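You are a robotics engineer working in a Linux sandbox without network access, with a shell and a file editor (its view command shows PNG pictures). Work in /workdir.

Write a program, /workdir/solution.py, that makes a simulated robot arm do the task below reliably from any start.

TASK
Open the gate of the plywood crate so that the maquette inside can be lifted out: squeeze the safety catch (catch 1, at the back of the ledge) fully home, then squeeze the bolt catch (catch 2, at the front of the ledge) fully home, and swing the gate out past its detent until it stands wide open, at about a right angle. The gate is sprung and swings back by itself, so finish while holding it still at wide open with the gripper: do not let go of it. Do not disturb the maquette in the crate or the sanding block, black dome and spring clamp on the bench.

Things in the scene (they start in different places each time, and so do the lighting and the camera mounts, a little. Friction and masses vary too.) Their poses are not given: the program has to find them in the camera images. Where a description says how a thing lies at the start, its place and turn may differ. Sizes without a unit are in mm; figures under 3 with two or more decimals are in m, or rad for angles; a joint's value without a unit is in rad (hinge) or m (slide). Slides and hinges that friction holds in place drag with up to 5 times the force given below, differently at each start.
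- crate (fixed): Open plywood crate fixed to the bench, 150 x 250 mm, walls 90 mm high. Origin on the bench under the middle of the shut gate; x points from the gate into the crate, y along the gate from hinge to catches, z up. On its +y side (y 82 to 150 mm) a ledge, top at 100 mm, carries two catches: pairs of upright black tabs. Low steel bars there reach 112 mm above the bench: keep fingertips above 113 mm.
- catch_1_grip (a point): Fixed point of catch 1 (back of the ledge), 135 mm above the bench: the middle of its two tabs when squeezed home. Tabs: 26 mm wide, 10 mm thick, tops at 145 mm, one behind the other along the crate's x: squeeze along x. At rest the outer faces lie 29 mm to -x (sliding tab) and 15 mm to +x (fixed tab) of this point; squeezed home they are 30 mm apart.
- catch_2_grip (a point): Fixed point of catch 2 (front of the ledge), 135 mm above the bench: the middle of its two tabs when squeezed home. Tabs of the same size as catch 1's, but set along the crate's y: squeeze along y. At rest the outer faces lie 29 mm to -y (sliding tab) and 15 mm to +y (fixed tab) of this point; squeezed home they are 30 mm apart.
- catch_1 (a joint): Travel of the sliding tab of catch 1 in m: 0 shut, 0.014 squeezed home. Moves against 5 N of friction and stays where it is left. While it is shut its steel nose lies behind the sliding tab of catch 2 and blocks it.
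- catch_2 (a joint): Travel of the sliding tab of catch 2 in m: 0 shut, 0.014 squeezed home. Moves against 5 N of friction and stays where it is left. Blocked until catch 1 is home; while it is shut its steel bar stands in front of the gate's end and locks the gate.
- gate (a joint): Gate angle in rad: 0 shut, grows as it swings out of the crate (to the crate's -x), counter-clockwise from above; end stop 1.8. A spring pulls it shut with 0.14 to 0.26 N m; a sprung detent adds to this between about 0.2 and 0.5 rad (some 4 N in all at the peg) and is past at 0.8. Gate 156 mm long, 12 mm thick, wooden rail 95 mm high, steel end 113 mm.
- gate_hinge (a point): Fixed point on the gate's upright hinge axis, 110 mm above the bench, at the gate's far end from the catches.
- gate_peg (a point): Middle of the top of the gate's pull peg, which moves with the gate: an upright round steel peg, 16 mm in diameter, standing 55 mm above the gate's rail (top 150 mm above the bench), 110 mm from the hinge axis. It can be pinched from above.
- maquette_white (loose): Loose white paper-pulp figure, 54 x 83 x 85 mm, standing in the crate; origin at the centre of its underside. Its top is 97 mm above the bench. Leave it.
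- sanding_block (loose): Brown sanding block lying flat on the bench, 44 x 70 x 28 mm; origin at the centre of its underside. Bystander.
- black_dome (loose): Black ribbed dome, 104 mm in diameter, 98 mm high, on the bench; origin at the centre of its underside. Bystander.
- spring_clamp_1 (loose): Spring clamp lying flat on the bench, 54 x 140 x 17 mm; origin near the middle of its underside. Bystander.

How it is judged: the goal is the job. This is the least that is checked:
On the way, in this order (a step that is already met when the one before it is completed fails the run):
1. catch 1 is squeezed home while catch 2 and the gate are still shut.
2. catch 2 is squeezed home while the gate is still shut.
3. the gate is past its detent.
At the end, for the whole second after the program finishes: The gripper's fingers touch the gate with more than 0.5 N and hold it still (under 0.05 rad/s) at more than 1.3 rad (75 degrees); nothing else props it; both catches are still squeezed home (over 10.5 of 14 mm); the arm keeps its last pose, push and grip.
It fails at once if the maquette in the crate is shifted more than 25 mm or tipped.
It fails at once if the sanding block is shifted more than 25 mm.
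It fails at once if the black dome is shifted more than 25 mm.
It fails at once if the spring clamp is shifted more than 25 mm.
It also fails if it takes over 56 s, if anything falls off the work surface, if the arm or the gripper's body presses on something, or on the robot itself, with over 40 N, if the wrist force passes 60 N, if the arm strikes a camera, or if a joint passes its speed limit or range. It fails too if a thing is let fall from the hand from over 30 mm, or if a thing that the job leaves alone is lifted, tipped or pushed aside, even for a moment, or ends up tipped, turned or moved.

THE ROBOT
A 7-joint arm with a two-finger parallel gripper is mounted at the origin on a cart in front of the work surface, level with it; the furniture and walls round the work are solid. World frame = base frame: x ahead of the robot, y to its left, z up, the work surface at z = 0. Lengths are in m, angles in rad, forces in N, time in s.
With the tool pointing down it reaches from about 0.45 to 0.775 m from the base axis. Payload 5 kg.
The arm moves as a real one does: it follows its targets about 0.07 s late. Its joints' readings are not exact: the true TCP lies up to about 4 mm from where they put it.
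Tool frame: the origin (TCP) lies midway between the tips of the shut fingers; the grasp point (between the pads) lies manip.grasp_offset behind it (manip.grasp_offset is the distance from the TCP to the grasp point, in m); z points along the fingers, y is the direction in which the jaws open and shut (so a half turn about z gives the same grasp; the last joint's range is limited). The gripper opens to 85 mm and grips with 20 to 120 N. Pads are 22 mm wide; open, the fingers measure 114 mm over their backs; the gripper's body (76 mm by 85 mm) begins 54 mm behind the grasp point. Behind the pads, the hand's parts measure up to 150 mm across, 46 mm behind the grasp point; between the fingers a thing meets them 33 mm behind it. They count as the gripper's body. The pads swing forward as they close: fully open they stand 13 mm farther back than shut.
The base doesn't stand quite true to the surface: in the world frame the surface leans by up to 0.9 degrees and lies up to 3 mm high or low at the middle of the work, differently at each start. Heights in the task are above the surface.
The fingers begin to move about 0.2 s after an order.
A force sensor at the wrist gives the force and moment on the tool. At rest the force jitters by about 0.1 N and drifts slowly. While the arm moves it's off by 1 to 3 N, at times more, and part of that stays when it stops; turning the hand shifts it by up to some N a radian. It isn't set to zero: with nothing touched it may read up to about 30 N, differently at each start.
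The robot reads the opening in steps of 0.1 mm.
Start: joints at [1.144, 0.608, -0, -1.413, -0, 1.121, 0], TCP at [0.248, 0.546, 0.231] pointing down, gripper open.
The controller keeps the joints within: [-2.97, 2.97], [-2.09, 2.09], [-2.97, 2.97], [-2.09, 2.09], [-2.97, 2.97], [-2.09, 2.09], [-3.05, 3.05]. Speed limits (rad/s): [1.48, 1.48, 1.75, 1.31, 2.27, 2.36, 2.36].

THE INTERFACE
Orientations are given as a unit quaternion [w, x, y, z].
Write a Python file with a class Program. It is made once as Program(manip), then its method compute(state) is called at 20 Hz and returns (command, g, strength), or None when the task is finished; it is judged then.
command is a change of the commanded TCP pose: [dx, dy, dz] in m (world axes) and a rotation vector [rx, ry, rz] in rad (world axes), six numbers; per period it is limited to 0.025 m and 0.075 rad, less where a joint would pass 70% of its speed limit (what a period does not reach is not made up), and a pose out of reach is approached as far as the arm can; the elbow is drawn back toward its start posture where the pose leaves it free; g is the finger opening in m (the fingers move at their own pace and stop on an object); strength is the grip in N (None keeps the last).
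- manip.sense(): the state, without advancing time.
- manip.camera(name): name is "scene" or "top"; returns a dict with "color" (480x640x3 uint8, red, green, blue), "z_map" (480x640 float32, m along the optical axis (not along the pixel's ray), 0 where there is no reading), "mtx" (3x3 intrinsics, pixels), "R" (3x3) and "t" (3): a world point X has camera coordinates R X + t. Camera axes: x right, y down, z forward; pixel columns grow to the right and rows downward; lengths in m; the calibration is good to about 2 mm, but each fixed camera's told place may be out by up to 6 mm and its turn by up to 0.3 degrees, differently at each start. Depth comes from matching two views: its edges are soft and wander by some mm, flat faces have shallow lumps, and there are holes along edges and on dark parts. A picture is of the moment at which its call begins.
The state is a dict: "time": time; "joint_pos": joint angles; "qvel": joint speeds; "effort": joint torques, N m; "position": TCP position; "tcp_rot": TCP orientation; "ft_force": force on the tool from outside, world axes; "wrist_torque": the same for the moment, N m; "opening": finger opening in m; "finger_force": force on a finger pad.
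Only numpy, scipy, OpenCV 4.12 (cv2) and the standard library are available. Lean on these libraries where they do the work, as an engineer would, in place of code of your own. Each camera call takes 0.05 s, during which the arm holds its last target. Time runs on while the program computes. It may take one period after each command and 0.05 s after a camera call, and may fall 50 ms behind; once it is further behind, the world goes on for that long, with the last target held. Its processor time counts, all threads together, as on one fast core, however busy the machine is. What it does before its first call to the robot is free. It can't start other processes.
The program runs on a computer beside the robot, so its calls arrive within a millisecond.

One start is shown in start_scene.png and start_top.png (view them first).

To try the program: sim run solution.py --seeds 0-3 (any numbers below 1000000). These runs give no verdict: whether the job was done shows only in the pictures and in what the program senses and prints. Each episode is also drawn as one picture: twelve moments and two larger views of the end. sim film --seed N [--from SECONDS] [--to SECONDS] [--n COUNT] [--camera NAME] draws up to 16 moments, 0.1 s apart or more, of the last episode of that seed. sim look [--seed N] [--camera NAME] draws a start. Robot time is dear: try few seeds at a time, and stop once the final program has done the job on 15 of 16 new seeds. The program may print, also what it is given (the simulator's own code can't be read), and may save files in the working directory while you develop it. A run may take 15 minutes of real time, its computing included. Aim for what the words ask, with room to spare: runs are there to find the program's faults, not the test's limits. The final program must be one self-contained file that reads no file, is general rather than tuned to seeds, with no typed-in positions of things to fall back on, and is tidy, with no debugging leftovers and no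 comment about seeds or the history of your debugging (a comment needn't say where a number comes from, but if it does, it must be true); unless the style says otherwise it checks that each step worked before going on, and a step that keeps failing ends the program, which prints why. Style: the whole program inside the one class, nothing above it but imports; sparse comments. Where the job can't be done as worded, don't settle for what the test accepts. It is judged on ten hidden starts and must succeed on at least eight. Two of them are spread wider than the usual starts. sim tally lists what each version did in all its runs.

View /workdir/start_scene.png

View /workdir/start_top.png

```bash
cd /workdir; ls -la; sim --help; sim run --help; sim look --help; sim film --help; nproc
```

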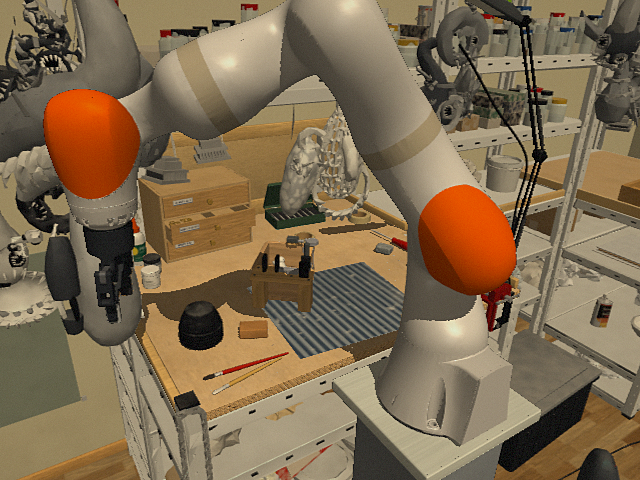

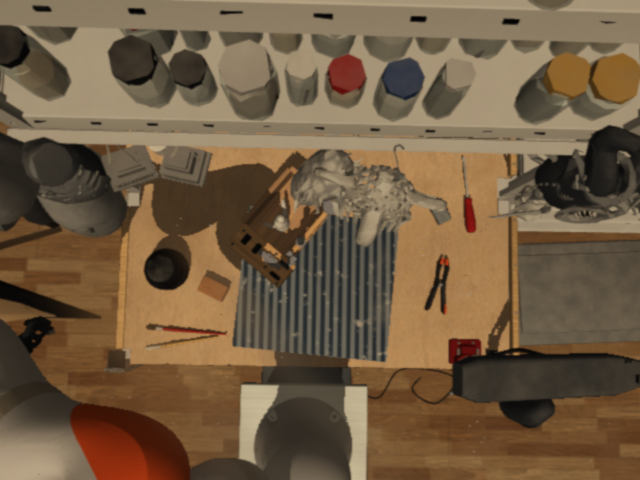

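```text
total 916
drwxr-xr-x  3 agent agent   4096 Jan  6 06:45 .
drwxr-xr-x 23 root  root    4096 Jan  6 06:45 ..
drwxr-xr-x  2 agent agent   4096 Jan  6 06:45 pics
-rw-r--r--  1 agent agent 587422 Jan  1  1970 start_scene.png
-rw-r--r--  1 agent agent 333652 Jan  1  1970 start_top.png
usage: sim [-h] {run,look,film,tally} ...

positional arguments:
  {run,look,film,tally}

options:
  -h, --help            show this help message and exit
usage: sim run [-h] [--seeds SEEDS] [--film] program

positional arguments:
  program

options:
  -h, --help     show this help message and exit
  --seeds SEEDS
  --film
usage: sim look [-h] [--seed SEED] [--camera CAMERA]

options:
  -h, --help       show this help message and exit
  --seed SEED
  --camera CAMERA
usage: sim film [-h] [--seed SEED] [--from START] [--to STOP] [--n N]
                [--camera CAMERA]

options:
  -h, --help       show this help message and exit
  --seed SEED
  --from START
  --to STOP
  --n N
  --camera CAMERA
4
```

```bash
cd /workdir; mkdir -p data; cat > probe.py <<'E'
import numpy as np, pickle, os, time
class Program:
    def __init__(s, manip):
        s.m=manip
        print([a for a in dir(manip) if not a.startswith('_')], manip.grasp_offset)
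    def compute(s, st):
        d={n:[s.m.camera(n) for _ in range(3)] for n in ('top','scene')}
        d['st']=st
        k=len(os.listdir('data'))
        pickle.dump(d,open(f'data/p_{time.time():.3f}.pkl','wb'))
        print(st); print(d['top'][0]['t'], d['top'][0]['mtx'], d['top'][0]['R']); print(d['scene'][0]['t'], d['scene'][0]['mtx'], d['scene'][0]['R'])
        return None
E
sim run probe.py --seeds 0-7; ls data pics; python3 -c "import matplotlib; print(matplotlib.__version__)"
```

```text
seed 0: ran (1.6 s)
  peaks (forces smoothed over 0.04 s; joint_speed as a share of its limit): {'wrist_N': 0.03, 'joint_speed': 0.0}
  printed:
    ['MotionError', 'camera', 'grasp_offset', 'sense'] 0.0187
    {'time': 0.0, 'joint_pos': array([ 1.14399732e+00,  6.07798723e-01,  5.01764600e-06, -1.41319860e+00,
           -2.16479564e-07,  1.12059325e+00,  4.95785175e-06]), 'qvel': array([-1.41924413e-03, -6.23402319e-04, -1.61632701e-03, -3.00166612e-05,
            9.97335121e-04,  2.19451877e-03,  6.18962831e-05]), 'effort': array([-2.60829159e-01, -5.85091894e+01, -6.09608255e-01,  2.37527556e+01,
           -6.48643180e-01,  2.68989388e-02,  2.84325924e-02]), 'position': array([0.24836896, 0.54616975, 0.23132237]), 'tcp_rot': array([-1.68599191e-06,  8.40820955e-01,  5.41313330e-01,  1.52174192e-07]), 'ft_force': array([  4.9289637 ,   9.52277049, -15.95378508]), 'wrist_torque': array([ 0.22169877, -0.28636491, -0.10410124]), 'finger_force': 0.0, 'opening': 0.085375}
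    [-0.01035627  0.5190785   1.3860514 ] [[553.25697924   0.         322.85244099]
     [  0.         553.25697924 242.43054616]
     [  0.           0.           1.        ]] [[ 0.00267478 -0.99997437 -0.00664147]
     [-0.99650606 -0.00211096 -0.08349385]
     [ 0.08347769  0.00684159 -0.99648616]]
    [0.2399348  0.27258725 1.05321792] [[506.17089237   0.         321.24802089]
     [  0.         506.17089237 243.58393886]
     [  0.           0.           1.        ]] [[-0.56911765 -0.82162106 -0.03230997]
     [-0.34315462  0.27303697 -0.89871893]
     [ 0.74722822 -0.50038949 -0.43733322]]
seed 1: ran (1.7 s, 0.1 s of it while the program computed)
  peaks (forces smoothed over 0.04 s; joint_speed as a share of its limit): {'wrist_N': 0.03, 'joint_speed': 0.0}
  printed:
    ['MotionError', 'camera', 'grasp_offset', 'sense'] 0.0187
    {'time': 0.0, 'joint_pos': array([ 1.14400050e+00,  6.07801612e-01,  5.98186173e-07, -1.41320184e+00,
            9.77129548e-07,  1.12060157e+00, -1.35407051e-06]), 'qvel': array([-1.38721528e-03, -2.58523653e-05,  1.93253714e-03,  1.78934120e-03,
            7.43962315e-04,  2.15543556e-03,  8.94935590e-04]), 'effort': array([-6.76314160e-01, -5.80078507e+01, -7.87307140e-01,  2.39800484e+01,
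           -6.43744210e-01,  1.47019558e-03,  2.79008007e-02]), 'position': array([0.24836739, 0.54616563, 0.23131946]), 'tcp_rot': array([ 2.83293172e-06,  8.40819508e-01,  5.41315578e-01, -5.52852495e-06]), 'ft_force': array([ 1.43171919, -9.04318316, -4.1129508 ]), 'wrist_torque': array([-0.09456862,  0.03140956, -0.11634299]), 'finger_force': 0.0, 'opening': 0.085375}
    [-0.01757604  0.48490061  1.39686782] [[553.25697924   0.         322.85244099]
     [  0.         553.25697924 242.43054616]
     [  0.           0.           1.        ]] [[-0.01921208 -0.99979418  0.00651886]
     [-0.99872062  0.01888559 -0.04690909]
     [ 0.04677632 -0.00741174 -0.99887789]]
    [0.27608237 0.28761424 1.04740335] [[506.17089237   0.         321.24802089]
     [  0.         506.17089237 243.58393886]
     [  0.           0.           1.        ]] [[-0.54285568 -0.83982284  0.00230321]
     [-0.37164559  0.23776799 -0.89741069]
     [ 0.75311837 -0.48802046 -0.44119016]]
seed 2: ran (1.72 s, 0.12 s of it while the program computed)
  peaks (forces smoothed over 0.04 s; joint_speed as a share of its limit): {'wrist_N': 0.02, 'joint_speed': 0.0}
  printed:
    ['MotionError', 'camera', 'grasp_offset', 'sense'] 0.0187
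    {'time': 0.0, 'joint_pos': array([ 1.14400489e+00,  6.07801700e-01,  2.66937648e-06, -1.41319893e+00,
           -2.58551563e-06,  1.12060428e+00,  7.74435684e-07]), 'qvel': array([ 0.00108283,  0.0006915 ,  0.00088822, -0.00095873,  0.00080181,
            0.0006235 ,  0.00026284]), 'effort': array([-1.57602616e-01, -5.86126335e+01, -5.94110540e-01,  2.37071217e+01,
           -6.34965395e-01,  3.74438679e-02, -4.97757469e-03]), 'position': array([0.24836502, 0.54616732, 0.23132046]), 'tcp_rot': array([ 3.65414613e-06,  8.40818016e-01,  5.41317895e-01, -4.93372708e-06]), 'ft_force': array([ -0.36808509,  -3.47491669, -13.6817523 ]), 'wrist_torque': array([ 0.13657877,  0.1809892 , -0.05078833]), 'finger_force': 0.0, 'opening': 0.085375}
    [-0.00615349  0.50324176  1.40838295] [[553.25697924   0.         322.85244099]
     [  0.         553.25697924 242.43054616]
     [  0.           0.           1.        ]] [[-0.02935147 -0.99944593 -0.01569483]
     [-0.99607339  0.03055725 -0.08309069]
     [ 0.08352425  0.01319437 -0.99641839]]
    [0.2383933  0.27852526 1.05693415] [[506.17089237   0.         321.24802089]
     [  0.         506.17089237 243.58393886]
     [  0.           0.           1.        ]] [[-0.549094   -0.83571275 -0.00894353]
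     [-0.36303408  0.24813822 -0.89812788]
     [ 0.75279615 -0.48990982 -0.43964341]]
seed 3: ran (1.6 s)
  peaks (forces smoothed over 0.04 s; joint_speed as a share of its limit): {'wrist_N': 0.03, 'joint_speed': 0.0}
  printed:
    ['MotionError', 'camera', 'grasp_offset', 'sense'] 0.0187
    {'time': 0.0, 'joint_pos': array([ 1.14400175e+00,  6.07801167e-01, -5.65019669e-07, -1.41319932e+00,
            5.17643129e-06,  1.12059988e+00,  1.82862399e-06]), 'qvel': array([ 7.96952185e-05,  7.36313040e-04, -2.55032418e-04, -1.04154052e-03,
            5.70716125e-05, -1.42285914e-03,  2.82931071e-05]), 'effort': array([ 6.70055483e-01, -5.85825149e+01, -1.97214318e-01,  2.36834449e+01,
           -6.01417222e-01,  5.45870475e-02,  3.43662384e-02]), 'position': array([0.248367  , 0.54616774, 0.23132064]), 'tcp_rot': array([ 2.64350801e-07,  8.40820784e-01,  5.41313597e-01, -4.41750375e-06]), 'ft_force': array([ 4.48411337, -0.03237425,  0.39074237]), 'wrist_torque': array([ 0.00011396, -0.06215407, -0.03387752]), 'finger_force': 0.0, 'opening': 0.085375}
    [-0.01568066  0.4975604   1.40115648] [[553.25697924   0.         322.85244099]
     [  0.         553.25697924 242.43054616]
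     [  0.           0.           1.        ]] [[-0.01241796 -0.99989203 -0.00785699]
     [-0.99657389  0.01301855 -0.08167621]
     [ 0.08176968  0.00681582 -0.99662795]]
    [0.25320699 0.29005716 1.05010569] [[506.17089237   0.         321.24802089]
     [  0.         506.17089237 243.58393886]
     [  0.           0.           1.        ]] [[-0.53407165 -0.84537111  0.01073147]
     [-0.36111534  0.21662428 -0.90701137]
     [ 0.76443651 -0.48828436 -0.42096936]]
seed 4: ran (1.6 s)
  peaks (forces smoothed over 0.04 s; joint_speed as a share of its limit): {'wrist_N': 0.03, 'joint_speed': 0.0}
  printed:
    ['MotionError', 'camera', 'grasp_offset', 'sense'] 0.0187
    {'time': 0.0, 'joint_pos': array([ 1.14400128e+00,  6.07801807e-01,  1.83790597e-06, -1.41319691e+00,
            1.61953355e-06,  1.12059971e+00, -5.13147955e-06]), 'qvel': array([-5.60618852e-04, -5.94711711e-04, -6.89383618e-04,  3.50094629e-04,
            2.84197732e-04, -3.82166641e-04,  4.04503983e-05]), 'effort': array([-4.32709758e-01, -5.80563473e+01, -7.14064171e-01,  2.39530133e+01,
           -6.67153066e-01,  3.17112467e-02, -1.24500910e-02]), 'position': array([0.24836735, 0.5461688 , 0.23132112]), 'tcp_rot': array([ 5.06736013e-07,  8.40818074e-01,  5.41317806e-01, -3.10344440e-06]), 'ft_force': array([-11.14368094,  -0.91898637,  -3.37829664]), 'wrist_torque': array([ 0.01849956,  0.34016046, -0.12002175]), 'finger_force': 0.0, 'opening': 0.085375}
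    [-0.01442177  0.52431671  1.38105054] [[553.25697924   0.         322.85244099]
     [  0.         553.25697924 242.43054616]
     [  0.           0.           1.        ]] [[-0.03281695 -0.99942259  0.00880535]
     [-0.99649043  0.03203934 -0.07733237]
     [ 0.0770056  -0.01131225 -0.99696648]]
    [0.25897981 0.29325771 1.07073048] [[506.17089237   0.         321.24802089]
     [  0.         506.17089237 243.58393886]
     [  0.           0.           1.        ]] [[-0.5517145  -0.8339143   0.01407291]
     [-0.38165847  0.23742889 -0.89328849]
     [ 0.74158474 -0.49821126 -0.44926342]]
seed 5: ran (1.6 s)
  peaks (forces smoothed over 0.04 s; joint_speed as a share of its limit): {'wrist_N': 0.03, 'joint_speed': 0.0}
  printed:
    ['MotionError', 'camera', 'grasp_offset', 'sense'] 0.0187
    {'time': 0.0, 'joint_pos': array([ 1.14400203e+00,  6.07798382e-01,  8.12521128e-07, -1.41320416e+00,
            2.20364291e-06,  1.12059571e+00, -6.23914634e-06]), 'qvel': array([-0.00082472, -0.00145232,  0.00049088, -0.00024624,  0.00050354,
           -0.00147612, -0.00090294]), 'effort': array([-3.50987573e-01, -5.86810943e+01, -6.65405348e-01,  2.36504504e+01,
           -6.64434777e-01,  3.25203014e-02,  4.10972501e-02]), 'position': array([0.24836658, 0.54616717, 0.23132057]), 'tcp_rot': array([ 4.85041573e-07,  8.40817869e-01,  5.41318124e-01, -3.01464492e-06]), 'ft_force': array([  2.19962978, -11.20814422,  -2.18411969]), 'wrist_torque': array([-0.6728427 , -0.22086794,  0.46871037]), 'finger_force': 0.0, 'opening': 0.085375}
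    [-0.01477268  0.5088406   1.40254563] [[553.25697924   0.         322.85244099]
     [  0.         553.25697924 242.43054616]
     [  0.           0.           1.        ]] [[-0.01984506 -0.99974558 -0.01072159]
     [-0.99560911  0.02074188 -0.09128135]
     [ 0.09148051  0.00886303 -0.99576742]]
    [0.27933474 0.29816443 1.04907271] [[506.17089237   0.         321.24802089]
     [  0.         506.17089237 243.58393886]
     [  0.           0.           1.        ]] [[-0.54634007 -0.83728809 -0.02147519]
     [-0.33873508  0.24433283 -0.90860333]
     [ 0.76600984 -0.48913201 -0.41710767]]
seed 6: ran (1.6 s)
  peaks (forces smoothed over 0.04 s; joint_speed as a share of its limit): {'wrist_N': 0.02, 'joint_speed': 0.0}
  printed:
    ['MotionError', 'camera', 'grasp_offset', 'sense'] 0.0187
    {'time': 0.0, 'joint_pos': array([ 1.14399701e+00,  6.07797855e-01,  8.31817207e-07, -1.41320064e+00,
           -3.77776959e-06,  1.12060350e+00, -6.25953632e-07]), 'qvel': array([ 9.94176214e-05, -6.56010051e-04, -4.51484645e-04,  5.44966518e-04,
            2.68373970e-04,  1.30089361e-04,  1.59590573e-04]), 'effort': array([-6.38539680e-01, -5.81446912e+01, -7.98731171e-01,  2.38947581e+01,
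           -6.94867611e-01,  1.82665525e-02,  6.35990942e-03]), 'position': array([0.24837053, 0.54616472, 0.23132215]), 'tcp_rot': array([ 3.76043874e-06,  8.40820037e-01,  5.41314756e-01, -3.13808125e-06]), 'ft_force': array([-4.99122949, 12.65678123,  1.41300583]), 'wrist_torque': array([0.33172607, 0.12606321, 0.0432555 ]), 'finger_force': 0.0, 'opening': 0.085375}
    [-0.04310035  0.49678678  1.41811071] [[553.25697924   0.         322.85244099]
     [  0.         553.25697924 242.43054616]
     [  0.           0.           1.        ]] [[ 0.02381202 -0.99970089 -0.00557915]
     [-0.99743664 -0.02338067 -0.06762767]
     [ 0.06747699  0.0071752  -0.99769503]]
    [0.27817439 0.30371086 1.06443932] [[506.17089237   0.         321.24802089]
     [  0.         506.17089237 243.58393886]
     [  0.           0.           1.        ]] [[-0.56112005 -0.82756958 -0.01651896]
     [-0.35568777  0.25909258 -0.89797397]
     [ 0.74741588 -0.49799561 -0.43973842]]
seed 7: ran (1.6 s)
  peaks (forces smoothed over 0.04 s; joint_speed as a share of its limit): {'wrist_N': 0.03, 'joint_speed': 0.0}
  printed:
    ['MotionError', 'camera', 'grasp_offset', 'sense'] 0.0187
    {'time': 0.0, 'joint_pos': array([ 1.14399839e+00,  6.07801880e-01,  1.73905168e-07, -1.41320535e+00,
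            1.57192941e-06,  1.12059673e+00, -7.27943190e-07]), 'qvel': array([-4.47921638e-05,  1.99149597e-04,  1.17118661e-03, -9.61573525e-04,
            5.05997873e-04,  4.36119732e-04, -5.88808762e-04]), 'effort': array([ 9.36389008e-02, -5.87512411e+01, -5.25165740e-01,  2.36917698e+01,
           -6.42983174e-01,  1.16837806e-02,  3.06866501e-02]), 'position': array([0.24836851, 0.54616485, 0.23131804]), 'tcp_rot': array([ 2.42283179e-06,  8.40820412e-01,  5.41314174e-01, -5.16238761e-06]), 'ft_force': array([ 2.65692102, -8.89197799,  0.99048563]), 'wrist_torque': array([-0.19578457, -0.05458031,  0.0055296 ]), 'finger_force': 0.0, 'opening': 0.085375}
    [-0.03948789  0.49482459  1.38183364] [[553.25697924   0.         322.85244099]
     [  0.         553.25697924 242.43054616]
     [  0.           0.           1.        ]] [[-0.01591987 -0.99977434  0.01406504]
     [-0.99722725  0.01485347 -0.07291911]
     [ 0.07269374 -0.0151869  -0.99723868]]
    [0.2471084  0.29309982 1.05241893] [[506.17089237   0.         321.24802089]
     [  0.         506.17089237 243.58393886]
     [  0.           0.           1.        ]] [[-0.55036108 -0.83451199 -0.02631395]
     [-0.3279361   0.24504288 -0.9123661 ]
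     [ 0.76782849 -0.4935015  -0.40852867]]
8 run
data:
p_1799217984.071.pkl
p_1799217984.815.pkl
p_1799217985.082.pkl
p_1799217985.647.pkl
p_1799218000.185.pkl
p_1799218000.888.pkl
p_1799218001.857.pkl
p_1799218003.237.pkl

pics:
Traceback (most recent call last):
  File "<string>", line 1, in <module>
    import matplotlib; print(matplotlib.__version__)
    ^^^^^^^^^^^^^^^^^
ModuleNotFoundError: No module named 'matplotlib'
```

```bash
cd /workdir; cat > v.py <<'E'
import numpy as np, pickle, glob, cv2
fs=sorted(glob.glob('data/p_*.pkl'))
def cloud(c):
    z=c['z_map'];K=c['mtx'];v,u=np.mgrid[:480,:640]
    P=np.stack([(u-K[0,2])/K[0,0]*z,(v-K[1,2])/K[1,1]*z,z],-1)
    return (P-c['t'])@c['R']
if __name__=='__main__':
  for name,(x0,y0,w,h) in dict(top=(190,130,200,180),scene=(190,190,200,180)).items():
    T=[];D=[]
    for f in fs[:8]:
        d=pickle.load(open(f,'rb'));c=d[name][0]
        T.append(cv2.resize(c['color'][y0:y0+h,x0:x0+w,::-1],None,fx=2.5,fy=2.5,interpolation=cv2.INTER_CUBIC))
        Z=cloud(c)[...,2];im=cv2.applyColorMap(np.clip((Z+.01)/.18*255,0,255).astype(np.uint8),cv2.COLORMAP_TURBO);im[c['z_map']==0]=0
        D.append(cv2.resize(im[y0:y0+h,x0:x0+w],None,fx=2.5,fy=2.5,interpolation=cv2.INTER_NEAREST))
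    cv2.imwrite(f'v_{name}.png',np.vstack([np.hstack(T[:4]),np.hstack(D[:4]),np.hstack(T[4:]),np.hstack(D[4:])]))
E
python3 v.py
```

View /workdir/v_top.png

View /workdir/v_scene.png

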